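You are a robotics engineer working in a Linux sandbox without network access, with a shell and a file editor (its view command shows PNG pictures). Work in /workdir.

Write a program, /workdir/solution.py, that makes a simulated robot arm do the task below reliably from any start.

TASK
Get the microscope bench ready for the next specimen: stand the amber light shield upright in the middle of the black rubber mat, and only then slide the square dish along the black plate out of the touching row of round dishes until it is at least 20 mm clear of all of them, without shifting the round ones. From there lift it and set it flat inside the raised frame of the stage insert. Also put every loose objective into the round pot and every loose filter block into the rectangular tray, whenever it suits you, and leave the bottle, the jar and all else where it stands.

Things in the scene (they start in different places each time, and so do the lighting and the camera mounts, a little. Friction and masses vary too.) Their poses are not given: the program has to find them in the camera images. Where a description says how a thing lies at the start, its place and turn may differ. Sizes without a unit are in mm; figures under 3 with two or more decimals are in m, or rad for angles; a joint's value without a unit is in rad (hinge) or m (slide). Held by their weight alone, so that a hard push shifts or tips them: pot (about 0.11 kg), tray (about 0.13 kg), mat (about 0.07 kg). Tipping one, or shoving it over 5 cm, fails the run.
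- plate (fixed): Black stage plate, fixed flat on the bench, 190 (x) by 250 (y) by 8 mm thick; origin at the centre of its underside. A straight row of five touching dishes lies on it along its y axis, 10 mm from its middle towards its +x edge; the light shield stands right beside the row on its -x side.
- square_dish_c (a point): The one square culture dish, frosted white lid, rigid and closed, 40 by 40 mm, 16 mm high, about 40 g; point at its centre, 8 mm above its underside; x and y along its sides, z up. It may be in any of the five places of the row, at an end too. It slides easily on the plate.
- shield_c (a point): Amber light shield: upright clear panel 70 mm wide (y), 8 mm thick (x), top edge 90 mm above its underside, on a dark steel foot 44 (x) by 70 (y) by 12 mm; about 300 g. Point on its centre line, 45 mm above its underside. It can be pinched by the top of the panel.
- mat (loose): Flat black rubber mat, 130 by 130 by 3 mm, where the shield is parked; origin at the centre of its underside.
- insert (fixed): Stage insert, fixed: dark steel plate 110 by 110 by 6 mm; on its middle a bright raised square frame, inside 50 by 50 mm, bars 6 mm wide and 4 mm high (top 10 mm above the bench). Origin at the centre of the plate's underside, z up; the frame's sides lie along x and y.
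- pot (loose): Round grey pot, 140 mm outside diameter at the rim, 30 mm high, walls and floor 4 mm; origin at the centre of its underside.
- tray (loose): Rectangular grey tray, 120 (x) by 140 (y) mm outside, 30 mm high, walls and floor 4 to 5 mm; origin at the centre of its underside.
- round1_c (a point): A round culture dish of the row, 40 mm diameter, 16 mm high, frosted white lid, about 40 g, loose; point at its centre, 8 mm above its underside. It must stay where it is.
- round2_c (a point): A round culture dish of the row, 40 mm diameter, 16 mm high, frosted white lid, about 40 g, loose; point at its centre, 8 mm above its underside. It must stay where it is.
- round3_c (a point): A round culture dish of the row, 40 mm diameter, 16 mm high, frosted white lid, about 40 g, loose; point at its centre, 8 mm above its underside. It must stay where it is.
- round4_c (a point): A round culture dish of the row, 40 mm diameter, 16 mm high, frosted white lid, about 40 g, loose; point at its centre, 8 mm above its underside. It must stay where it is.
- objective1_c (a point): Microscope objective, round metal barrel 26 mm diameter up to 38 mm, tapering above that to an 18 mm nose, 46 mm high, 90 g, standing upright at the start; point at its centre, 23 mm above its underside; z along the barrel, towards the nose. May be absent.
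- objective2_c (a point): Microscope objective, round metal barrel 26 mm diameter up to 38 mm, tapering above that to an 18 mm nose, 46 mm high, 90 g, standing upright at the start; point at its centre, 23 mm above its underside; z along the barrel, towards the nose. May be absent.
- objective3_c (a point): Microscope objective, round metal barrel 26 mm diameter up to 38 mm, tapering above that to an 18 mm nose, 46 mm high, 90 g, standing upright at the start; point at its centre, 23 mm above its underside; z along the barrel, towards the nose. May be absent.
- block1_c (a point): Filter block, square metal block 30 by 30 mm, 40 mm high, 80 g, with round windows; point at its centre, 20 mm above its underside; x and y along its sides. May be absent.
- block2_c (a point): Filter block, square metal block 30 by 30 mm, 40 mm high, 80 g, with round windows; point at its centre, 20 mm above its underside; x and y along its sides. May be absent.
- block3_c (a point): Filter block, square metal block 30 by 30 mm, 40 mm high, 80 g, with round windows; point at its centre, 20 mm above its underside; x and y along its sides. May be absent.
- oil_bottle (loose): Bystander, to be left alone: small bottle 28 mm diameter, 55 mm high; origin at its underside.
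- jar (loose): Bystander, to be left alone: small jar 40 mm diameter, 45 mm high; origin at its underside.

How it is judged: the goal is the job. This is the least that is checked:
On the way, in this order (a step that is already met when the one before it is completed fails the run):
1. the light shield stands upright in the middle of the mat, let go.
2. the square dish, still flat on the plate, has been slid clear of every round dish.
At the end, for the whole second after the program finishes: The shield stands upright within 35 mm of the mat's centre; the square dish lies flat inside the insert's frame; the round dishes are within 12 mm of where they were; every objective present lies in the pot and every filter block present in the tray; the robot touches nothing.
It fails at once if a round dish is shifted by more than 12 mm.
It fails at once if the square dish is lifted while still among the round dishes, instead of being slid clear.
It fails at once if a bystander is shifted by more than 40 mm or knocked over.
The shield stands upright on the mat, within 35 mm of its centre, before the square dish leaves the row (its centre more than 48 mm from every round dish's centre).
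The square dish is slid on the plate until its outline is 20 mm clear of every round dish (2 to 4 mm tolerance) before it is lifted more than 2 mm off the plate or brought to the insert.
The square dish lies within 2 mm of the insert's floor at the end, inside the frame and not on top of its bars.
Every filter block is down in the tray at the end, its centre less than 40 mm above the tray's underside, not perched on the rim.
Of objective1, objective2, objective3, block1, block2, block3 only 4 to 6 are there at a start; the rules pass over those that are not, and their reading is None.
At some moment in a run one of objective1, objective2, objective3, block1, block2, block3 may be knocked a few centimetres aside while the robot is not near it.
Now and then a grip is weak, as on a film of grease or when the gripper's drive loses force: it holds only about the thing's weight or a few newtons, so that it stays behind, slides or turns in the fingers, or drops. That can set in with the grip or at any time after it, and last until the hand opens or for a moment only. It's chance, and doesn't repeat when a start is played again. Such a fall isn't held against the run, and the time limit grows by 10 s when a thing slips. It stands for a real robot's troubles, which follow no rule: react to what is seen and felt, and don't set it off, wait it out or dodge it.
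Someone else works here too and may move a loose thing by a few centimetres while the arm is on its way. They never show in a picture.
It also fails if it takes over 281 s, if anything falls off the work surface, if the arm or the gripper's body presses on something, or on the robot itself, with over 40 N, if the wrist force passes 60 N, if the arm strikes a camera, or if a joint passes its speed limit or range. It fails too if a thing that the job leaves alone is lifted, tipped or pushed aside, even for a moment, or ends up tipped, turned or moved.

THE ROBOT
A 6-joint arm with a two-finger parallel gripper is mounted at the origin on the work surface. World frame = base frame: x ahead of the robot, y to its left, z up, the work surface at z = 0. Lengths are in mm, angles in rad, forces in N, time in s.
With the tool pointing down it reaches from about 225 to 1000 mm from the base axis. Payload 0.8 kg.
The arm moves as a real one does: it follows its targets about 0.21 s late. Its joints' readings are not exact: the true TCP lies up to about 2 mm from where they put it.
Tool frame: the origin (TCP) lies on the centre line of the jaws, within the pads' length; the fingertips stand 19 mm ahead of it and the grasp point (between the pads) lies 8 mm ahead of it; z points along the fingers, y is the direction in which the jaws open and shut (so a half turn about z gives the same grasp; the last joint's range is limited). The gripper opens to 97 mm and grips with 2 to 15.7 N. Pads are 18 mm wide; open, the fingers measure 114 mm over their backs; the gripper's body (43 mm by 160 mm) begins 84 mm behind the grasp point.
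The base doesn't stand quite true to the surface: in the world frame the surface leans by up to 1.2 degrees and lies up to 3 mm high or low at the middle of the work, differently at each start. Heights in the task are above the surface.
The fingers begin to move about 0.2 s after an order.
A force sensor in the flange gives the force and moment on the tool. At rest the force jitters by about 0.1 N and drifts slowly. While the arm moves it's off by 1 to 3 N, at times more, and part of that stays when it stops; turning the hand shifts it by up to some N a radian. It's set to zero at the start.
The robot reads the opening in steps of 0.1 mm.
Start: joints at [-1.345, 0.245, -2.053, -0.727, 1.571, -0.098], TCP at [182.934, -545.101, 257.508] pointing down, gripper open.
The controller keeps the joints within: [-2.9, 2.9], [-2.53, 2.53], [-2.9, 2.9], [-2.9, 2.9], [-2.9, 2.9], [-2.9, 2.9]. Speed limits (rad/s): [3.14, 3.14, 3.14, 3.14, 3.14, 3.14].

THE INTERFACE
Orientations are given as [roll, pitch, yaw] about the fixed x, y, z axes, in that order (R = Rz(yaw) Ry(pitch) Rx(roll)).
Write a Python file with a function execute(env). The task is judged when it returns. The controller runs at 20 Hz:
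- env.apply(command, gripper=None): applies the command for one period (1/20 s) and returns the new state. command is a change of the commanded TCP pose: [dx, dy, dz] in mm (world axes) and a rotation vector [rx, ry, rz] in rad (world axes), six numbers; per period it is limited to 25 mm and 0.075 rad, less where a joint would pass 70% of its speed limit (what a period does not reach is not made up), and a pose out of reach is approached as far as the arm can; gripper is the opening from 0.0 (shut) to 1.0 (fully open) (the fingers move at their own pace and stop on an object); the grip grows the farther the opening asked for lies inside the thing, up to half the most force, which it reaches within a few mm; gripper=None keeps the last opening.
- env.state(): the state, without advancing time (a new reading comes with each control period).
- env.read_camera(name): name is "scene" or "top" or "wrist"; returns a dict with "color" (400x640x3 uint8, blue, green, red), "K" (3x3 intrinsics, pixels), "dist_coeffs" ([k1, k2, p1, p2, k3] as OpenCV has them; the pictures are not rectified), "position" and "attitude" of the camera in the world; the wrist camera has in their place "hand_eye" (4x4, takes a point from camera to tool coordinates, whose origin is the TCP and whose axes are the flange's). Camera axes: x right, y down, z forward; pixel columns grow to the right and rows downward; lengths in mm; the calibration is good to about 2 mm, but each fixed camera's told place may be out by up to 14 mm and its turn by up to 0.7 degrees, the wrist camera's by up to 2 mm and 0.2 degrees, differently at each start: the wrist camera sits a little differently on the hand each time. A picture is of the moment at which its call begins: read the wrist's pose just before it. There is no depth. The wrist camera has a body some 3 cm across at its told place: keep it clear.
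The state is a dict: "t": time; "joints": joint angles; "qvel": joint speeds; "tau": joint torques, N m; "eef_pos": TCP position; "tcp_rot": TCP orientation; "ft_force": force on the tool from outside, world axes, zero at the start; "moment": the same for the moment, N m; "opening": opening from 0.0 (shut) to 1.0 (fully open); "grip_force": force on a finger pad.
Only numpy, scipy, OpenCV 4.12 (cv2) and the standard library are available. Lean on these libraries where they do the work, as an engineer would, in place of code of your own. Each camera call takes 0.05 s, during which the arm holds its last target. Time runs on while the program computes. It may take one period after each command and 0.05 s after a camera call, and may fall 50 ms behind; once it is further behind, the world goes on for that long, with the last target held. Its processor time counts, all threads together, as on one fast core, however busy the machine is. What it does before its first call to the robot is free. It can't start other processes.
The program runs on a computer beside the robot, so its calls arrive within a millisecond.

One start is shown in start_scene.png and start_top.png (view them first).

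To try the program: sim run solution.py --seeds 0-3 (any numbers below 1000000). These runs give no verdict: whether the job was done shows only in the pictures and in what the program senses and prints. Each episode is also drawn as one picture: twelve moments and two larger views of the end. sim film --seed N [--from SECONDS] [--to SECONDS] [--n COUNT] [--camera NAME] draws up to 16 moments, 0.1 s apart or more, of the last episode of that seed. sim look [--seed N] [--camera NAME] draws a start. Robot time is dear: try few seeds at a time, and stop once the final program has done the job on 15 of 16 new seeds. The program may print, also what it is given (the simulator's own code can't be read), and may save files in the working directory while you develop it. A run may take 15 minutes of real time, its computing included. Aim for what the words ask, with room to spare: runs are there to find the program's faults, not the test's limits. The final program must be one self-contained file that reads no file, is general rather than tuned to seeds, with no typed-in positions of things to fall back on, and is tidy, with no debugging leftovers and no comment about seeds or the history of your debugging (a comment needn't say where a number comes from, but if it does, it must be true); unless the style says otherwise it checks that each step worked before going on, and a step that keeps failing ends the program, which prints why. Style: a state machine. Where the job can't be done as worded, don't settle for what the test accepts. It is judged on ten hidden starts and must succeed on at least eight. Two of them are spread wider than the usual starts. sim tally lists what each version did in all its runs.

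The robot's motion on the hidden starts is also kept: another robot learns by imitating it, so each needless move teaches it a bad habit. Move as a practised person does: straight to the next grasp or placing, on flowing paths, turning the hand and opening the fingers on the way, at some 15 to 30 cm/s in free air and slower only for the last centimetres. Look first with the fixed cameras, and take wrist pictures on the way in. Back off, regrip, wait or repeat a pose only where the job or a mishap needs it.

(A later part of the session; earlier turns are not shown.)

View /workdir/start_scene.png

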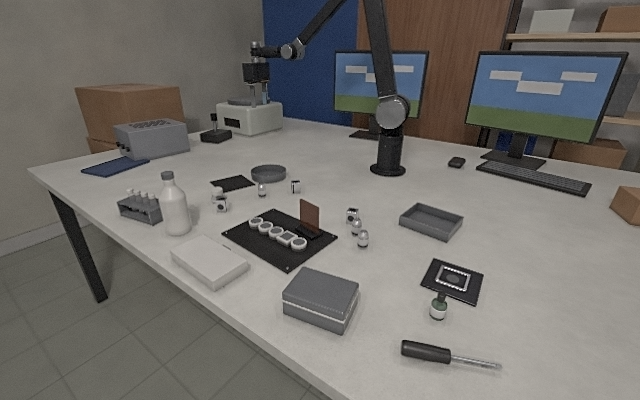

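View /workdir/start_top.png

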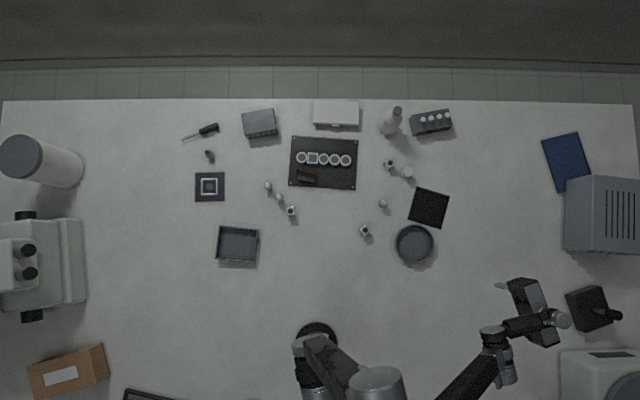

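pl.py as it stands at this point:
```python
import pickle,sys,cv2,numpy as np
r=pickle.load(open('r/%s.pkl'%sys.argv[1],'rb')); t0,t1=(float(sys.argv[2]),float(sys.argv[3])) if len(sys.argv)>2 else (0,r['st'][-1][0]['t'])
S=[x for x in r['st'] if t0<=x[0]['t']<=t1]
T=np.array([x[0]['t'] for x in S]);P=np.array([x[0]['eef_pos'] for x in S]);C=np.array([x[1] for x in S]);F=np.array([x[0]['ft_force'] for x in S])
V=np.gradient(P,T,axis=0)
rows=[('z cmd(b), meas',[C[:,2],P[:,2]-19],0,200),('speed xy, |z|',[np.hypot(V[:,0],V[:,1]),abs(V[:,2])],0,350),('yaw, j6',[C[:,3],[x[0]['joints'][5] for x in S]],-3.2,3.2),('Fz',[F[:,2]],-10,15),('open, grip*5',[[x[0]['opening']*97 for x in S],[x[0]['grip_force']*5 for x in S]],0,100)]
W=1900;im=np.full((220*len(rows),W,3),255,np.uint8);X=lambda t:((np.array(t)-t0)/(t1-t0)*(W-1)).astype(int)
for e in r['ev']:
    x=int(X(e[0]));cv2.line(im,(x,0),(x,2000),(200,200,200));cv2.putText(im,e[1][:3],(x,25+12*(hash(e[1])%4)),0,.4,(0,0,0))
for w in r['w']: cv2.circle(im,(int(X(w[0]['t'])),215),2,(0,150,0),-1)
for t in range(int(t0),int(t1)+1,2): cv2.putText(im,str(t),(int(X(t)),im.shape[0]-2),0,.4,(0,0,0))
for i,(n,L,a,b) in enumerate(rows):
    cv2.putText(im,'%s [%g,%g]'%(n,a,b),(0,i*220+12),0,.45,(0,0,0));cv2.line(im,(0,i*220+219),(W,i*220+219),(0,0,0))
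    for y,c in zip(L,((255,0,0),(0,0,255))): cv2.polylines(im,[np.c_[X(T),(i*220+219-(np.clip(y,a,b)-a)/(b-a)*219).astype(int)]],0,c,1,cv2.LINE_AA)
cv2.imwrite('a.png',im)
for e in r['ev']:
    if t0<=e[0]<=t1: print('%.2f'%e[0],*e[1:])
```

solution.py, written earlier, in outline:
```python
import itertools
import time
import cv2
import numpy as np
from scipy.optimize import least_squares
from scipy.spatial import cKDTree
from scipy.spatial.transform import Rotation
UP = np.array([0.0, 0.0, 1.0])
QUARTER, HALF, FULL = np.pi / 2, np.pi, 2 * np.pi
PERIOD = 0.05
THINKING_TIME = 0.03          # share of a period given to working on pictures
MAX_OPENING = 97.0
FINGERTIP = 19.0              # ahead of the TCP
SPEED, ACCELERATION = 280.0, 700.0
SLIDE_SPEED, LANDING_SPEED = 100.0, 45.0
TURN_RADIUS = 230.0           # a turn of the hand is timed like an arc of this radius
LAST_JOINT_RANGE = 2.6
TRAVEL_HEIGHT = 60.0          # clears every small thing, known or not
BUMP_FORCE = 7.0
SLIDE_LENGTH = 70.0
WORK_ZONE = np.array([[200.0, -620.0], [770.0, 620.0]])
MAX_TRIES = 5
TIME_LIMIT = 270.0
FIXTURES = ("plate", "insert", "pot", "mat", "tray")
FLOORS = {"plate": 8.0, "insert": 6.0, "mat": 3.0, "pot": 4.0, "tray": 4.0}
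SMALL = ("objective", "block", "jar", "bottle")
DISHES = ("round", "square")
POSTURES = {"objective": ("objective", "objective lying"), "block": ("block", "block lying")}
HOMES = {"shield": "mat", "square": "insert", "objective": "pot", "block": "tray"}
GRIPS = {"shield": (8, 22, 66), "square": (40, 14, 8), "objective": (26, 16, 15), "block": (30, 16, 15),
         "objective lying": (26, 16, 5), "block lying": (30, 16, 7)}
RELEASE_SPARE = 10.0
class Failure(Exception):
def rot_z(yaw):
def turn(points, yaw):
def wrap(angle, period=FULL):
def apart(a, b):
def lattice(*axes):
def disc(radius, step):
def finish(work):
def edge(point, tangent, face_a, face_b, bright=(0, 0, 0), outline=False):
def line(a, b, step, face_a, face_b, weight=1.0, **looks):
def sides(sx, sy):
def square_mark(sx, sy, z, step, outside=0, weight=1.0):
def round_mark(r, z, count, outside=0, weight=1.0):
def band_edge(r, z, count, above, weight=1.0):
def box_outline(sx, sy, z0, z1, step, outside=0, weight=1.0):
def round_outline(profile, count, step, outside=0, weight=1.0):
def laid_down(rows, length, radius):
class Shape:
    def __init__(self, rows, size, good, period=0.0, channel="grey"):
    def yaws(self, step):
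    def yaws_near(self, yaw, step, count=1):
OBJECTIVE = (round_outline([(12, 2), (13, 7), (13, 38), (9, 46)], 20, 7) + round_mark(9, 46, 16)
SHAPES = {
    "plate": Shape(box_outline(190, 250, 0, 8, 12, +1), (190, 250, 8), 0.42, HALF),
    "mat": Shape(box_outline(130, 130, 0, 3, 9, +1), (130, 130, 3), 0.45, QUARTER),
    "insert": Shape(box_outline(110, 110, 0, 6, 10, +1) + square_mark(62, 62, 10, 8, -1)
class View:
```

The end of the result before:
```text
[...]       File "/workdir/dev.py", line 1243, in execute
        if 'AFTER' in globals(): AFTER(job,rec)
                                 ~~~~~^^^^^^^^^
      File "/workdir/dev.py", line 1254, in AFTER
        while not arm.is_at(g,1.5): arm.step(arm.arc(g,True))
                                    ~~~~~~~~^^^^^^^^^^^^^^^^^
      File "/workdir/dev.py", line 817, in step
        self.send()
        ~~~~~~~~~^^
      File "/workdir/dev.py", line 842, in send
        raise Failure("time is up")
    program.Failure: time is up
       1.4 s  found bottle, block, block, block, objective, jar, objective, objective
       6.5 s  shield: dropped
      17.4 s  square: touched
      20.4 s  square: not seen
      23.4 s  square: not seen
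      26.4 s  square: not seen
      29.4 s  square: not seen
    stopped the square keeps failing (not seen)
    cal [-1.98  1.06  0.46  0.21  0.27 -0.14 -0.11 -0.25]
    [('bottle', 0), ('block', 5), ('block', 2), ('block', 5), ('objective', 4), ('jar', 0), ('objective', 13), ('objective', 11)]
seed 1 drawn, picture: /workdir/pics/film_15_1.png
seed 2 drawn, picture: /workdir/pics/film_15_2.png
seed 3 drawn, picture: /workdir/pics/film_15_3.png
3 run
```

```bash
cd /workdir; python3 pl.py 0 20 63; sim film --seed 3 --from 5 --to 20 --n 16 --camera wrist;
```

View /workdir/a.png

```text
20.24 check objective [524.9 461.   20.3  -1. ] 33.4
20.29 choose objective [524.9 461.   20.3  -1. ] 35.1
20.29 reach block [524.9 461.   20.3  -1. ] 35.1
22.44 grip block [527.  244.5  17.3  -0.8] 45.9
22.84 carry block [526.9 244.   16.1  -0.8] 30.3
42.84 carry block [ 427.3 -470.4   20.9   -1.6] 30.3
44.29 release block [ 428.  -468.4   21.1   -1.6] 30.3
44.59 check block [ 428.4 -468.9   20.4   -1.6] 37.6
44.64 choose block [ 428.4 -468.8   20.2   -1.6] 39.2
44.64 reach objective [ 428.4 -468.8   20.2   -1.6] 39.2
47.44 grip objective [441.1 -84.6  16.9  -1.6] 42.0
47.84 carry objective [440.6 -84.2  16.   -1.6] 25.8
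51.79 release objective [523.9 407.7  21.1  -1.6] 25.8
52.09 check objective [523.8 407.7  20.4  -1.6] 33.4
52.14 choose objective [523.8 407.7  20.4  -1.6] 35.1
52.14 reach block [523.8 407.7  20.4  -1.6] 35.1
54.24 grip block [571.2 193.1  17.4  -1.8] 45.9
54.64 carry block [571.5 193.   16.1  -1.8] 30.1
55.14 choose block [568.2 179.5  50.8  -1.8] 22.9
55.14 search block [568.2 179.5  50.8  -1.8] 22.9
55.89 choose block [557.4 127.7 168.1  -1.8] 45.9
55.89 reach block [557.4 127.7 168.1  -1.8] 45.9
57.24 grip block [571.1 191.1  17.3  -1.8] 45.9
57.64 carry block [570.7 191.1  16.   -1.8] 30.1
61.69 release block [ 425.5 -510.3   21.3   -1.5] 30.1
61.99 check block [ 425.6 -510.5   20.4   -1.5] 37.6
62.04 choose block [ 425.6 -510.5   20.3   -1.5] 39.1
62.04 look_over block [ 425.6 -510.5   20.3   -1.5] 39.1
picture: /workdir/pics/part_0_3.png
```

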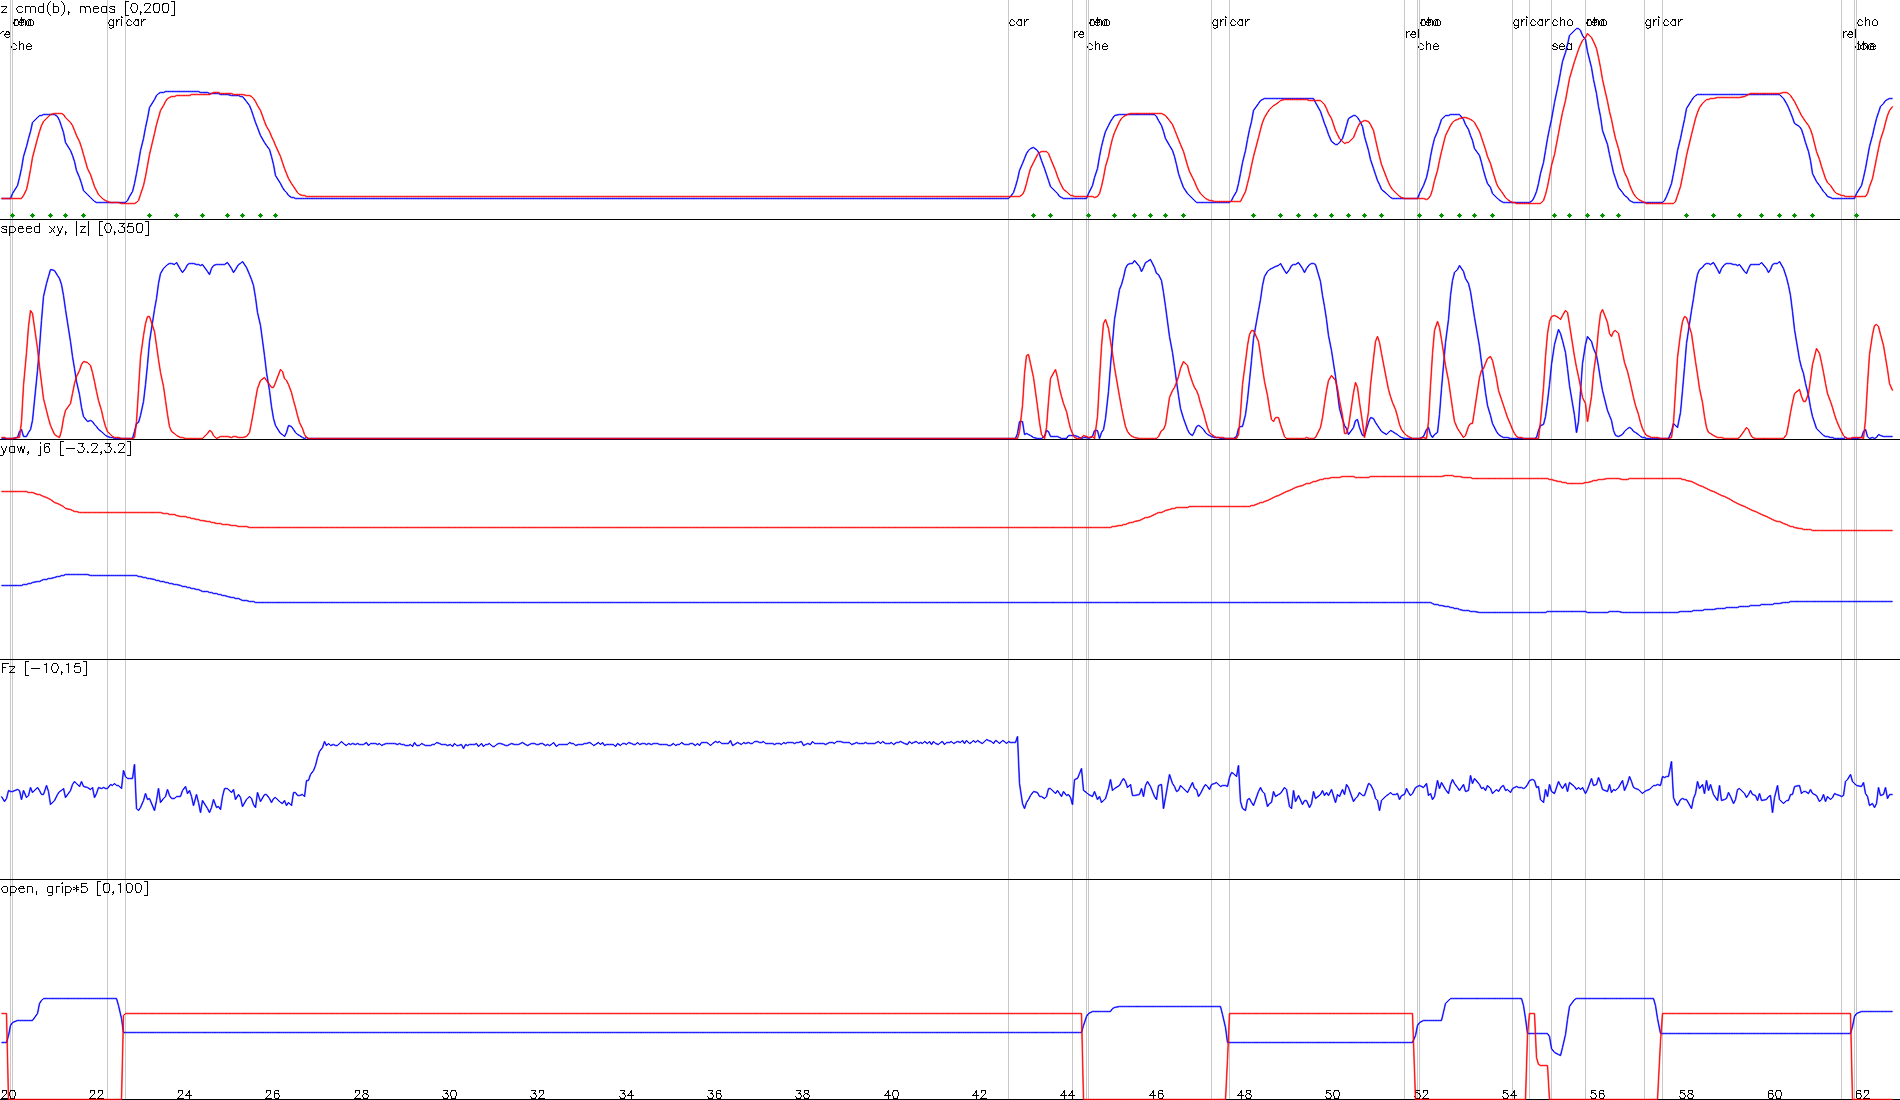

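View /workdir/pics/part_0_3.png

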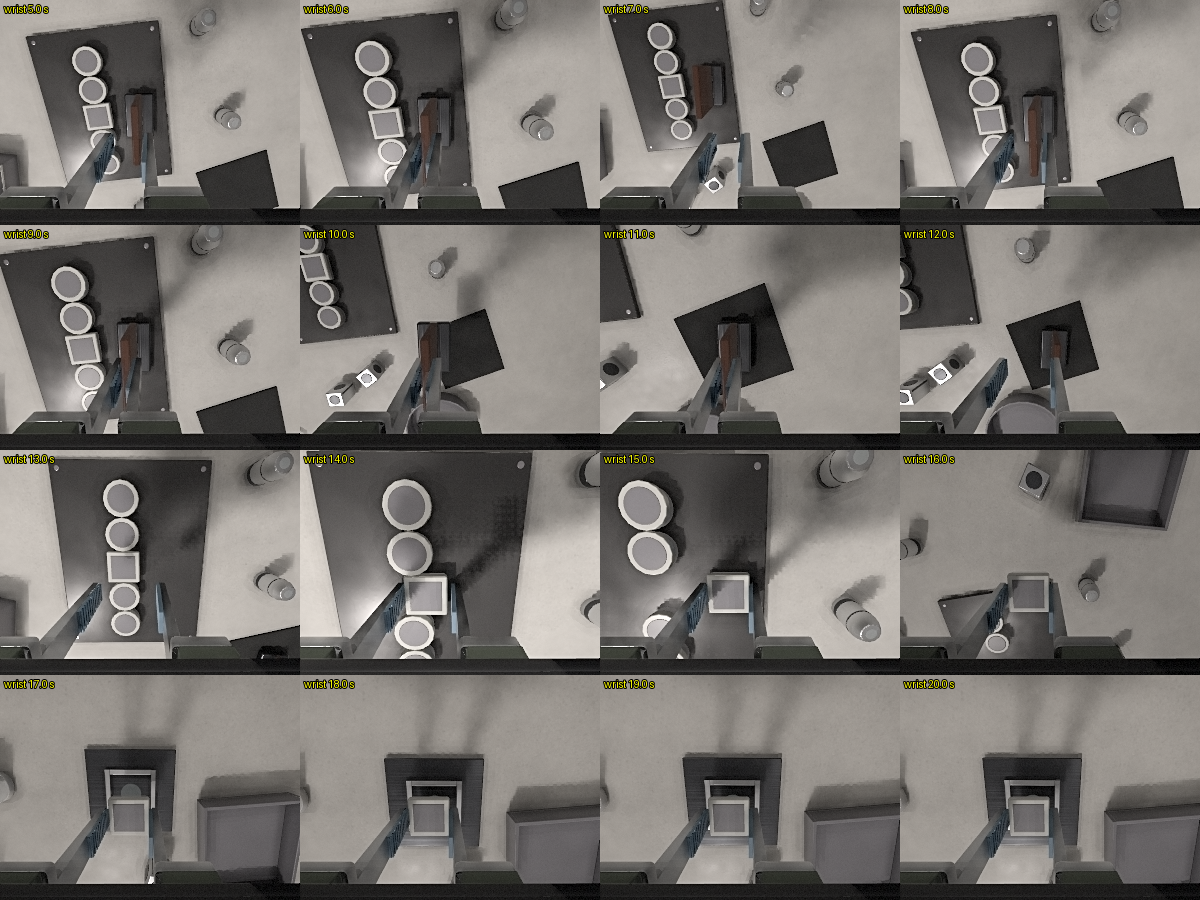

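```bash
cd /workdir; sim film --seed 3 --from 16.6 --to 18.1 --n 12 --camera wrist; python3 - <<'E'
import pickle,numpy as np
r=pickle.load(open('r/0.pkl','rb'))
for s,c,cal,sn in r['w']:
    if 17<s['t']<20.5 or 48<s['t']<52: print(round(s['t'],2),s['eef_pos'].round(),[(k,*o.round(1).tolist()[:2],n,m) for k,o,y,n,m,l,h in sn if k in('pot','objective','bottle')])
for x in r['st']:
    if 49.5<x[0]['t']<51.2: print(round(x[0]['t'],2),x[1].round(2),x[4])
E
```

View /workdir/pics/part_1_3.png

```text
picture: /workdir/pics/part_1_3.png
17.49 [499. 188.  77.] [('pot', 544.4, 423.3, 0, 0), ('bottle', 612.5, 336.3, 0, 0), ('objective', 442.6, -82.6, 9, 0), ('objective', 498.0, 187.7, 6, 0)]
17.89 [517. 282. 127.] [('pot', 544.4, 423.3, 0, 0), ('bottle', 612.5, 336.3, 0, 0), ('objective', 442.6, -82.6, 9, 0), ('objective', 516.0, 282.3, 6, 0)]
18.24 [530. 363. 116.] [('pot', 544.4, 423.3, 0, 0), ('bottle', 610.2, 344.9, 1, 0), ('objective', 442.6, -82.6, 9, 0), ('objective', 529.0, 363.4, 6, 0)]
18.64 [532. 410.  94.] [('pot', 548.5, 417.7, 1, 0), ('bottle', 610.6, 345.3, 2, 0), ('objective', 442.6, -82.6, 9, 0), ('objective', 531.2, 410.2, 6, 0)]
18.99 [531. 439. 108.] [('pot', 541.4, 430.1, 2, 0), ('bottle', 610.6, 346.0, 3, 0), ('objective', 442.6, -82.6, 9, 0), ('objective', 530.1, 439.0, 6, 0)]
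19.39 [529. 456.  76.] [('pot', 542.5, 431.6, 3, 0), ('bottle', 610.2, 346.8, 4, 0), ('objective', 442.6, -82.6, 9, 0), ('objective', 528.1, 456.2, 6, 0)]
20.29 [525. 461.  38.] [('pot', 539.5, 435.3, 4, 0), ('bottle', 610.2, 346.8, 4, 0), ('objective', 442.6, -82.6, 9, 0), ('objective', 524.9, 461.0, 6, 0)]
48.39 [441. -63.  77.] [('pot', 542.2, 432.3, 7, 0), ('bottle', 608.0, 343.0, 8, 0), ('objective', 439.6, -62.8, 13, 0), ('objective', 526.7, 462.5, 8, 0)]
48.99 [468.  85. 127.] [('pot', 542.2, 432.3, 7, 0), ('bottle', 608.0, 343.0, 8, 0), ('objective', 466.8, 84.8, 13, 0), ('objective', 526.7, 462.5, 8, 0)]
49.39 [488. 194. 128.] [('pot', 542.2, 432.3, 7, 0), ('bottle', 608.0, 343.0, 8, 0), ('objective', 486.5, 193.8, 13, 0), ('objective', 526.7, 462.5, 8, 0)]
49.79 [508. 304. 128.] [('pot', 542.2, 432.3, 7, 0), ('bottle', 608.0, 343.0, 8, 0), ('objective', 506.4, 303.4, 13, 0), ('objective', 526.7, 462.5, 8, 0)]
50.14 [521. 380. 111.] [('pot', 542.2, 432.3, 7, 0), ('bottle', 608.0, 344.5, 9, 0), ('objective', 519.6, 379.7, 13, 0), ('objective', 526.7, 462.5, 8, 0)]
50.54 [528. 403.  89.] [('pot', 547.0, 419.2, 8, 0), ('bottle', 608.0, 344.9, 10, 0), ('objective', 526.4, 403.1, 13, 0), ('objective', 531.6, 449.4, 8, 0)]
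50.89 [530. 399. 109.] [('pot', 538.4, 433.8, 9, 0), ('bottle', 608.0, 344.9, 11, 0), ('objective', 528.7, 398.5, 13, 0), ('objective', 523.0, 464.0, 8, 0)]
51.29 [528. 407.  68.] [('pot', 538.8, 433.8, 10, 0), ('bottle', 608.0, 344.9, 12, 0), ('objective', 527.1, 407.2, 13, 0), ('objective', 523.0, 464.0, 8, 0)]
49.54 [507.51 295.35 110.    -1.56] False
49.59 [509.95 309.14 110.    -1.56] False
49.64 [512.39 322.92 110.    -1.56] False
49.69 [514.83 336.71 110.    -1.56] False
49.74 [517.06 349.25 110.    -1.56] False
49.79 [520.04 366.12 106.06  -1.56] False
49.89 [522.5  379.98  98.19  -1.56] False
49.94 [523.83 387.5   92.82  -1.56] False
49.99 [524.89 393.46  87.5   -1.56] False
50.04 [525.72 398.2   82.3   -1.56] False
50.09 [526.35 401.76  77.48  -1.56] False
50.14 [527.   405.41  70.94  -1.56] False
50.24 [527.   405.41  68.33  -1.56] False
50.29 [527.   405.41  68.34  -1.56] False
50.34 [527.   405.41  70.11  -1.56] False
50.39 [527.   405.41  73.62  -1.56] False
50.44 [527.67 403.8   78.88  -1.56] False
50.49 [529.01 400.56  85.14  -1.56] False
50.54 [531.02 395.68  91.86  -1.56] False
50.64 [531.19 394.28  94.64  -1.56] False
50.69 [530.52 394.91  94.75  -1.56] False
50.74 [529.11 397.13  93.1   -1.56] False
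50.79 [527.04 400.97  89.71  -1.56] False
50.84 [525.42 404.04  84.56  -1.56] False
50.89 [523.79 407.15  75.23  -1.56] False
50.99 [523.79 408.02  62.48  -1.56] True
51.04 [523.79 407.86  53.98  -1.56] True
51.09 [523.79 407.85  46.33  -1.56] True
51.14 [523.79 407.85  40.22  -1.56] True
51.19 [523.79 407.85  35.32  -1.56] True
```

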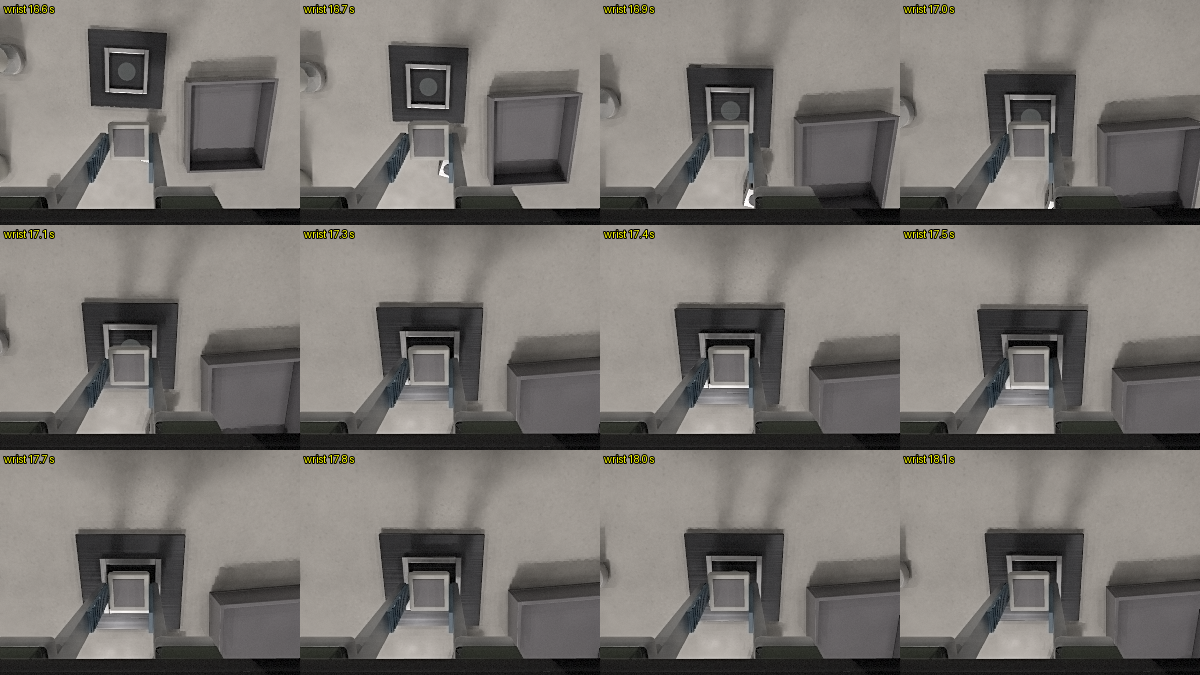

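```bash
cd /workdir; cat > rp.py <<'E'
import pickle,sys
from solution import *
np.set_printoptions(suppress=True,linewidth=200)
def load(k): return pickle.load(open('r/%s.pkl'%k,'rb'))
def setup(w):
    s,c,cal,sn=w; b=Bench(); b.calibration.values=cal
    for k,o,y,n,m,l,h in sn:
        t=Thing(k,o,y);t.sightings=n;t.lost=l;b.things.append(t)
        if h:b.held=t
    return b,b.wrist_view(dict(c,color=cv2.imdecode(c['color'],1)),s)
def draw(v,fits,cols=((0,255,0),(0,0,255),(255,0,0))):
    k=640/v.color.shape[1]; im=v.color.copy(); im[v.valid==0,2]=150; im=cv2.resize(im,(640,400))
    for i,f in enumerate(fits):
        for q in v.project(v.edges(SHAPES[f.kind],f.origin,f.yaw)[0]): cv2.circle(im,tuple(((q+.5)*k-.5).round().astype(int).tolist()),1,cols[i%len(cols)],-1)
    return im
def sheet(L,n=3):
    L=L+[0*L[0]]*(-len(L)%n); cv2.imwrite('a.png',np.vstack([np.hstack(L[i:i+n]) for i in range(0,len(L),n)]))
E
python3 - <<'E'
from rp import *
r=load(0);L=[]
for w in r['w']:
    if 18.2<w[0]['t']<19.5 or 50<w[0]['t']<51.4:
        b,v=setup(w);p=b['pot'];p.origin=np.array([541,432.,0]);f=b.fits_in_place(v,p,True)[0];g=polish([v],p,3)
        print(w[0]['t'],v.share(p.shape,p.origin,0),f.origin,f.score,g.origin,g.score);L.append(draw(v,[f,g]))
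sheet(L)
for k in (0,1):
  r=load(k)
  for e in r['ev']:
    if e[1] in('release','grip','slide'):
        S=[x for x in r['st'] if e[0]-.75<x[0]['t']<=e[0]+.2]; goal=[x for x in S if x[0]['t']<=e[0]][-1][2]
        print(e[1],e[2],' '.join('%.1f/%.1f/%.0f'%(x[0]['eef_pos'][2]-goal[2],np.hypot(*(x[0]['eef_pos']-goal)[:2]),x[0]['ft_force'][2]) for x in S[::2]))
E
```

View /workdir/a.png

```text
18.2417 0.6459049534935648 [542.125 427.875   0.   ] 0.4329967796802521 [542.125 427.875   0.   ] 0.4329967796802521
18.6417 0.7997703310835351 [541.375 434.625   0.   ] 0.46121150255203247 [541.375 434.625   0.   ] 0.46121150255203247
18.9917 0.7866680825366317 [542.5   431.625   0.   ] 0.4473678767681122 [542.5   431.625   0.   ] 0.4473678767681122
19.3917 0.8263625807505534 [539.875 435.375   0.   ] 0.4982787072658539 [539.875 435.375   0.   ] 0.4982787072658539
50.1417 0.740464262435382 [547.   419.25   0.  ] 0.40681758522987366 [538.375 429.375   0.   ] 0.4767942428588867
50.5417 0.7851647681304688 [539.875 429.375   0.   ] 0.4653138220310211 [538.75  433.875   0.   ] 0.539652407169342
50.8917 0.7759873954703485 [540.25  429.375   0.   ] 0.46297019720077515 [538.75  433.875   0.   ] 0.500220537185669
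51.2917 0.6995314763901309 [539.5  429.75   0.  ] 0.46296122670173645 [538.375 433.875   0.   ] 0.5756085515022278
grip shield 40.9/4.0/0 29.1/1.5/-1 15.2/0.7/-0 9.5/1.7/0 5.5/2.4/0 3.6/2.7/0 2.4/1.8/1 1.7/1.1/0 1.4/0.8/0
release shield 88.1/46.3/-4 70.9/21.6/-3 54.5/11.6/-3 39.0/6.2/-4 26.3/3.8/-4 13.5/2.4/-3 8.7/2.6/17 7.0/3.2/14 7.1/2.8/7
slide square 65.4/23.1/2 48.9/13.7/0 27.9/7.3/1 18.0/4.8/1 10.4/3.1/1 5.2/1.9/0 2.7/1.2/1 1.7/0.8/0 1.7/0.8/0
grip square 1.5/70.4/0 -1.9/62.2/0 -2.9/51.3/1 -1.8/41.0/0 -0.6/30.9/-1 0.1/20.8/-0 0.4/11.7/0 0.6/5.4/-1 0.7/2.3/-0 0.8/1.1/-0
release square 57.8/17.3/-1 44.8/10.4/-0 31.9/7.0/-1 17.7/5.0/0 10.7/3.7/-0 5.5/2.3/0 2.8/1.4/-0 1.8/0.9/-1 1.4/0.6/0
grip objective 61.2/11.2/-0 48.7/5.2/-1 28.0/2.6/-1 17.8/2.0/-0 10.7/1.2/0 5.7/0.6/0 2.8/0.4/0 1.7/0.3/0 1.3/0.4/0
release objective 59.6/9.0/-0 46.3/7.0/-1 25.4/5.9/-1 16.0/4.7/-1 9.4/2.6/-0 4.9/1.3/-1 2.5/0.7/-1 1.6/0.5/-1 1.3/0.5/-1
grip block 62.8/19.4/1 51.8/12.6/1 33.2/8.3/0 21.4/5.3/0 12.3/2.9/-0 6.2/1.4/0 3.1/0.6/0 1.9/0.4/1 1.5/0.5/1
release block 42.9/1.2/-1 42.7/0.8/-1 36.7/0.5/0 19.5/0.3/0 11.4/0.4/-1 5.7/0.5/-0 2.8/0.3/-1 1.9/0.7/1 1.9/1.1/2
grip objective 53.0/11.1/1 34.1/7.9/-0 23.7/7.0/1 15.4/5.7/0 8.4/3.6/-0 4.2/2.0/1 2.3/1.3/0 1.6/1.0/1 1.3/0.7/1
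release objective 63.4/7.4/0 47.8/5.3/-1 32.3/4.1/-1 16.4/3.2/-0 9.7/1.9/-0 5.0/1.0/-0 2.6/0.6/-0 1.8/0.5/0 1.4/0.4/-0
grip block 62.0/19.0/0 50.7/9.2/0 37.9/4.0/0 19.9/0.9/0 12.1/0.2/1 6.7/0.1/0 3.3/0.2/-0 1.8/0.3/0 1.4/0.4/0
grip block 69.4/6.4/0 52.0/6.2/0 29.8/5.4/0 19.0/3.7/2 10.9/2.2/0 5.6/1.2/0 2.9/0.8/-0 1.9/0.7/0 1.5/0.6/0
release block 62.1/6.4/0 42.4/2.2/-0 28.7/1.1/-1 18.0/0.6/-1 10.8/0.5/-1 5.9/0.5/-0 3.0/0.6/-0 1.8/0.6/-0 1.7/0.8/1
grip shield 35.8/1.2/-0 32.8/1.1/0 27.2/2.2/-0 20.0/3.3/-0 13.2/3.3/-0 7.2/1.9/0 3.4/1.0/0 1.9/0.6/0 1.4/0.5/0 1.3/0.4/0
release shield 30.9/13.9/-2 25.3/8.3/-3 21.6/4.6/-2 15.3/2.3/-3 9.4/0.9/-3 5.1/0.3/-3 2.8/0.6/-3 2.1/0.8/-2 2.1/1.0/-3
slide square 41.6/6.1/-0 23.7/6.4/1 14.1/4.2/-0 7.5/2.7/-0 3.8/2.2/0 2.2/2.1/1 1.6/2.0/1 1.3/2.0/1 1.0/1.9/0
grip square 1.3/60.8/1 0.4/58.8/0 -2.7/52.0/-0 -4.3/42.6/0 -2.8/33.6/0 -1.1/24.6/-0 -0.1/15.3/1 0.3/7.8/0 0.6/3.4/1 0.7/1.6/-0
release square 62.2/15.8/-0 47.2/8.5/0 33.0/4.6/0 16.3/2.2/-0 9.4/1.5/1 4.9/0.7/0 2.4/0.7/-0 1.6/0.8/-0 1.3/0.8/-0
grip objective 46.8/5.1/-1 36.2/3.0/1 25.9/3.1/-2 16.6/2.2/1 9.8/1.3/0 5.2/0.8/1 2.5/0.5/-0 1.5/0.4/1 1.2/0.5/1
release objective 59.3/9.5/-0 45.8/6.9/-1 26.5/5.6/-2 17.7/4.9/-1 10.3/3.1/-1 5.2/1.6/-0 2.7/0.8/-1 1.8/0.6/-1 1.5/0.5/1
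grip block 61.0/21.6/1 50.3/11.6/0 37.0/7.0/0 24.7/5.3/1 12.0/2.3/1 6.6/1.2/-0 3.2/0.8/0 1.8/0.6/1 1.4/0.5/0
release block 62.4/9.6/-1 49.4/5.4/-1 29.1/3.3/-2 18.9/2.0/-1 11.6/0.9/-1 6.2/0.3/-1 3.1/0.3/-0 1.9/0.4/-0 1.4/0.5/-0
grip objective 57.8/13.9/1 46.8/7.8/1 33.8/5.2/1 17.9/3.7/1 10.9/3.0/0 5.7/2.1/0 2.8/1.3/0 1.7/0.9/-0 1.3/0.6/0
release objective 61.1/2.1/1 46.2/3.2/-0 26.4/3.9/-1 17.4/4.0/-1 10.4/3.3/-1 5.2/1.6/-1 2.7/0.8/-1 1.8/0.6/-1 1.4/0.5/-1
grip objective 41.4/0.8/0 39.0/0.2/1 31.6/0.5/-0 17.2/0.4/-0 10.2/0.7/0 5.3/0.9/-0 2.3/1.1/0 1.2/1.0/0 1.2/0.4/0
release objective 55.1/5.6/-1 41.8/5.6/-1 28.6/5.3/-0 18.3/4.0/-1 10.7/2.4/-1 5.4/1.2/-2 2.7/0.6/-1 1.7/0.4/-1 1.3/0.5/-1
grip block 57.6/9.8/-0 39.8/2.2/0 28.1/2.1/-0 18.6/2.1/0 11.4/1.7/-0 5.9/1.1/-0 3.0/0.8/0 1.9/0.7/0 1.4/0.7/0
release block 62.0/10.7/-1 50.9/6.4/-1 37.7/5.0/-0 20.1/4.8/-1 12.5/3.2/-1 6.9/1.6/-1 3.3/0.9/-0 1.8/0.5/-1 1.4/0.5/-0
grip block 57.5/16.8/-0 46.2/8.9/1 27.4/4.1/-1 17.9/3.0/0 10.6/2.2/0 5.4/1.5/-0 2.7/1.0/-0 1.7/0.8/-0 1.4/0.6/-0
release block 54.2/4.0/-0 32.3/2.9/-1 21.2/2.7/-1 13.2/2.6/-0 7.2/1.6/-1 3.5/0.8/-1 2.3/1.0/6 2.3/1.3/7 2.3/1.3/6
```

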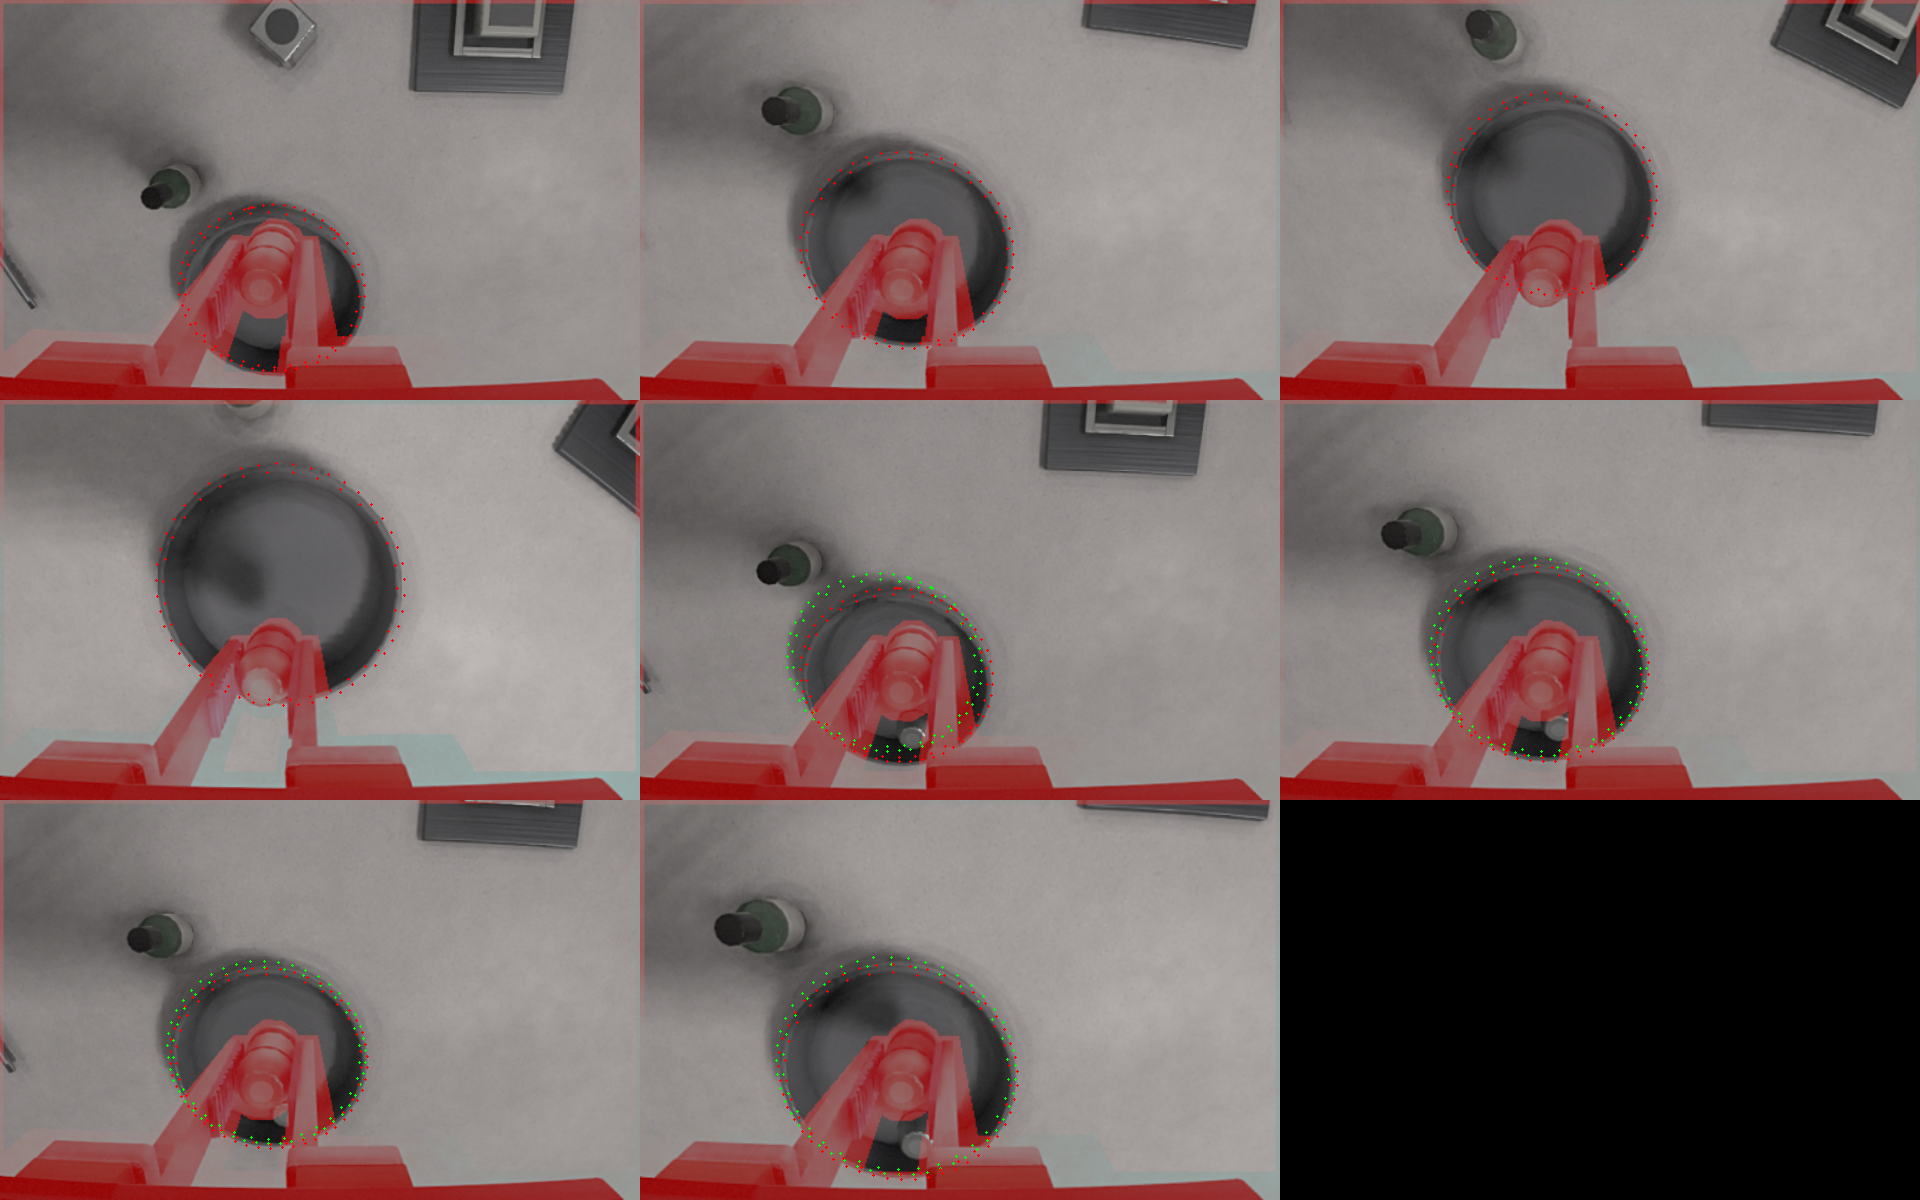

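```bash
cd /workdir; cat > t9.py <<'E'
from rp import *
import solution as S
V={'pot':[],'tray':[]}
for k in (0,1):
  for w in load(k)['w']:
    b,v=setup(w)
    for n in V:
        t=b[n]
        if t.sightings and v.share(t.shape,t.origin,t.yaw)>.7: V[n].append((v,t))
def ev(n,rows):
    o=SHAPES[n];SHAPES[n]=Shape(rows,o.size,o.good,o.period)
    return np.mean([polish([v],best_fit([v],n,t.origin,[t.yaw],disc(5,1.5),False),1.5,2).score for v,t in V[n]]).round(3)
print({n:len(V[n]) for n in V})
for rt in (68,68.5,69,69.5,70): print(rt,[ev('pot',round_outline([(rb,0),(rt,30)],48,12,1)) for rb in (58,60,62,64,66)])
base=round_outline([(62,0),(69,30)],48,12,1)
for sg in (0,1,-1): print('rim',sg,[ev('pot',base+round_mark(r,30,32,sg,.5)) for r in (64,65,65.5,66,66.5,67,68,69)])
for sg in (0,1,-1): print('floor',sg,[ev('pot',base+round_mark(r,4,32,sg,.5)) for r in (54,56,58,60,62)])
for d in (-2,-1,0): print(d,ev('tray',box_outline(120+d,140+d,0,30,10,1)))
base=box_outline(120,140,0,30,10,1)
for sg in (0,1,-1): print('rim',sg,[ev('tray',base+square_mark(120-w,140-w,30,14,sg,.5)) for w in (6,7,8,9,10,11)])
E
python3 t9.py
```

```text
{'pot': 28, 'tray': 19}
68 [np.float64(0.493), np.float64(0.494), np.float64(0.486), np.float64(0.506), np.float64(0.508)]
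68.5 [np.float64(0.478), np.float64(0.477), np.float64(0.481), np.float64(0.504), np.float64(0.509)]
69 [np.float64(0.499), np.float64(0.5), np.float64(0.511), np.float64(0.525), np.float64(0.534)]
69.5 [np.float64(0.514), np.float64(0.515), np.float64(0.53), np.float64(0.543), np.float64(0.548)]
70 [np.float64(0.478), np.float64(0.483), np.float64(0.502), np.float64(0.511), np.float64(0.519)]
rim 0 [np.float64(0.432), np.float64(0.482), np.float64(0.505), np.float64(0.505), np.float64(0.479), np.float64(0.462), np.float64(0.469), np.float64(0.509)]
rim 1 [np.float64(0.407), np.float64(0.475), np.float64(0.501), np.float64(0.496), np.float64(0.465), np.float64(0.431), np.float64(0.454), np.float64(0.502)]
rim -1 [np.float64(0.313), np.float64(0.29), np.float64(0.28), np.float64(0.276), np.float64(0.281), np.float64(0.286), np.float64(0.262), np.float64(0.185)]
floor 0 [np.float64(0.448), np.float64(0.445), np.float64(0.442), np.float64(0.451), np.float64(0.44)]
floor 1 [np.float64(0.327), np.float64(0.331), np.float64(0.322), np.float64(0.327), np.float64(0.345)]
floor -1 [np.float64(0.443), np.float64(0.436), np.float64(0.437), np.float64(0.433), np.float64(0.4)]
-2 0.609
-1 0.633
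0 0.702
rim 0 [np.float64(0.615), np.float64(0.67), np.float64(0.684), np.float64(0.661), np.float64(0.6), np.float64(0.555)]
rim 1 [np.float64(0.602), np.float64(0.66), np.float64(0.679), np.float64(0.654), np.float64(0.595), np.float64(0.553)]
rim -1 [np.float64(0.374), np.float64(0.34), np.float64(0.337), np.float64(0.36), np.float64(0.399), np.float64(0.431)]
```

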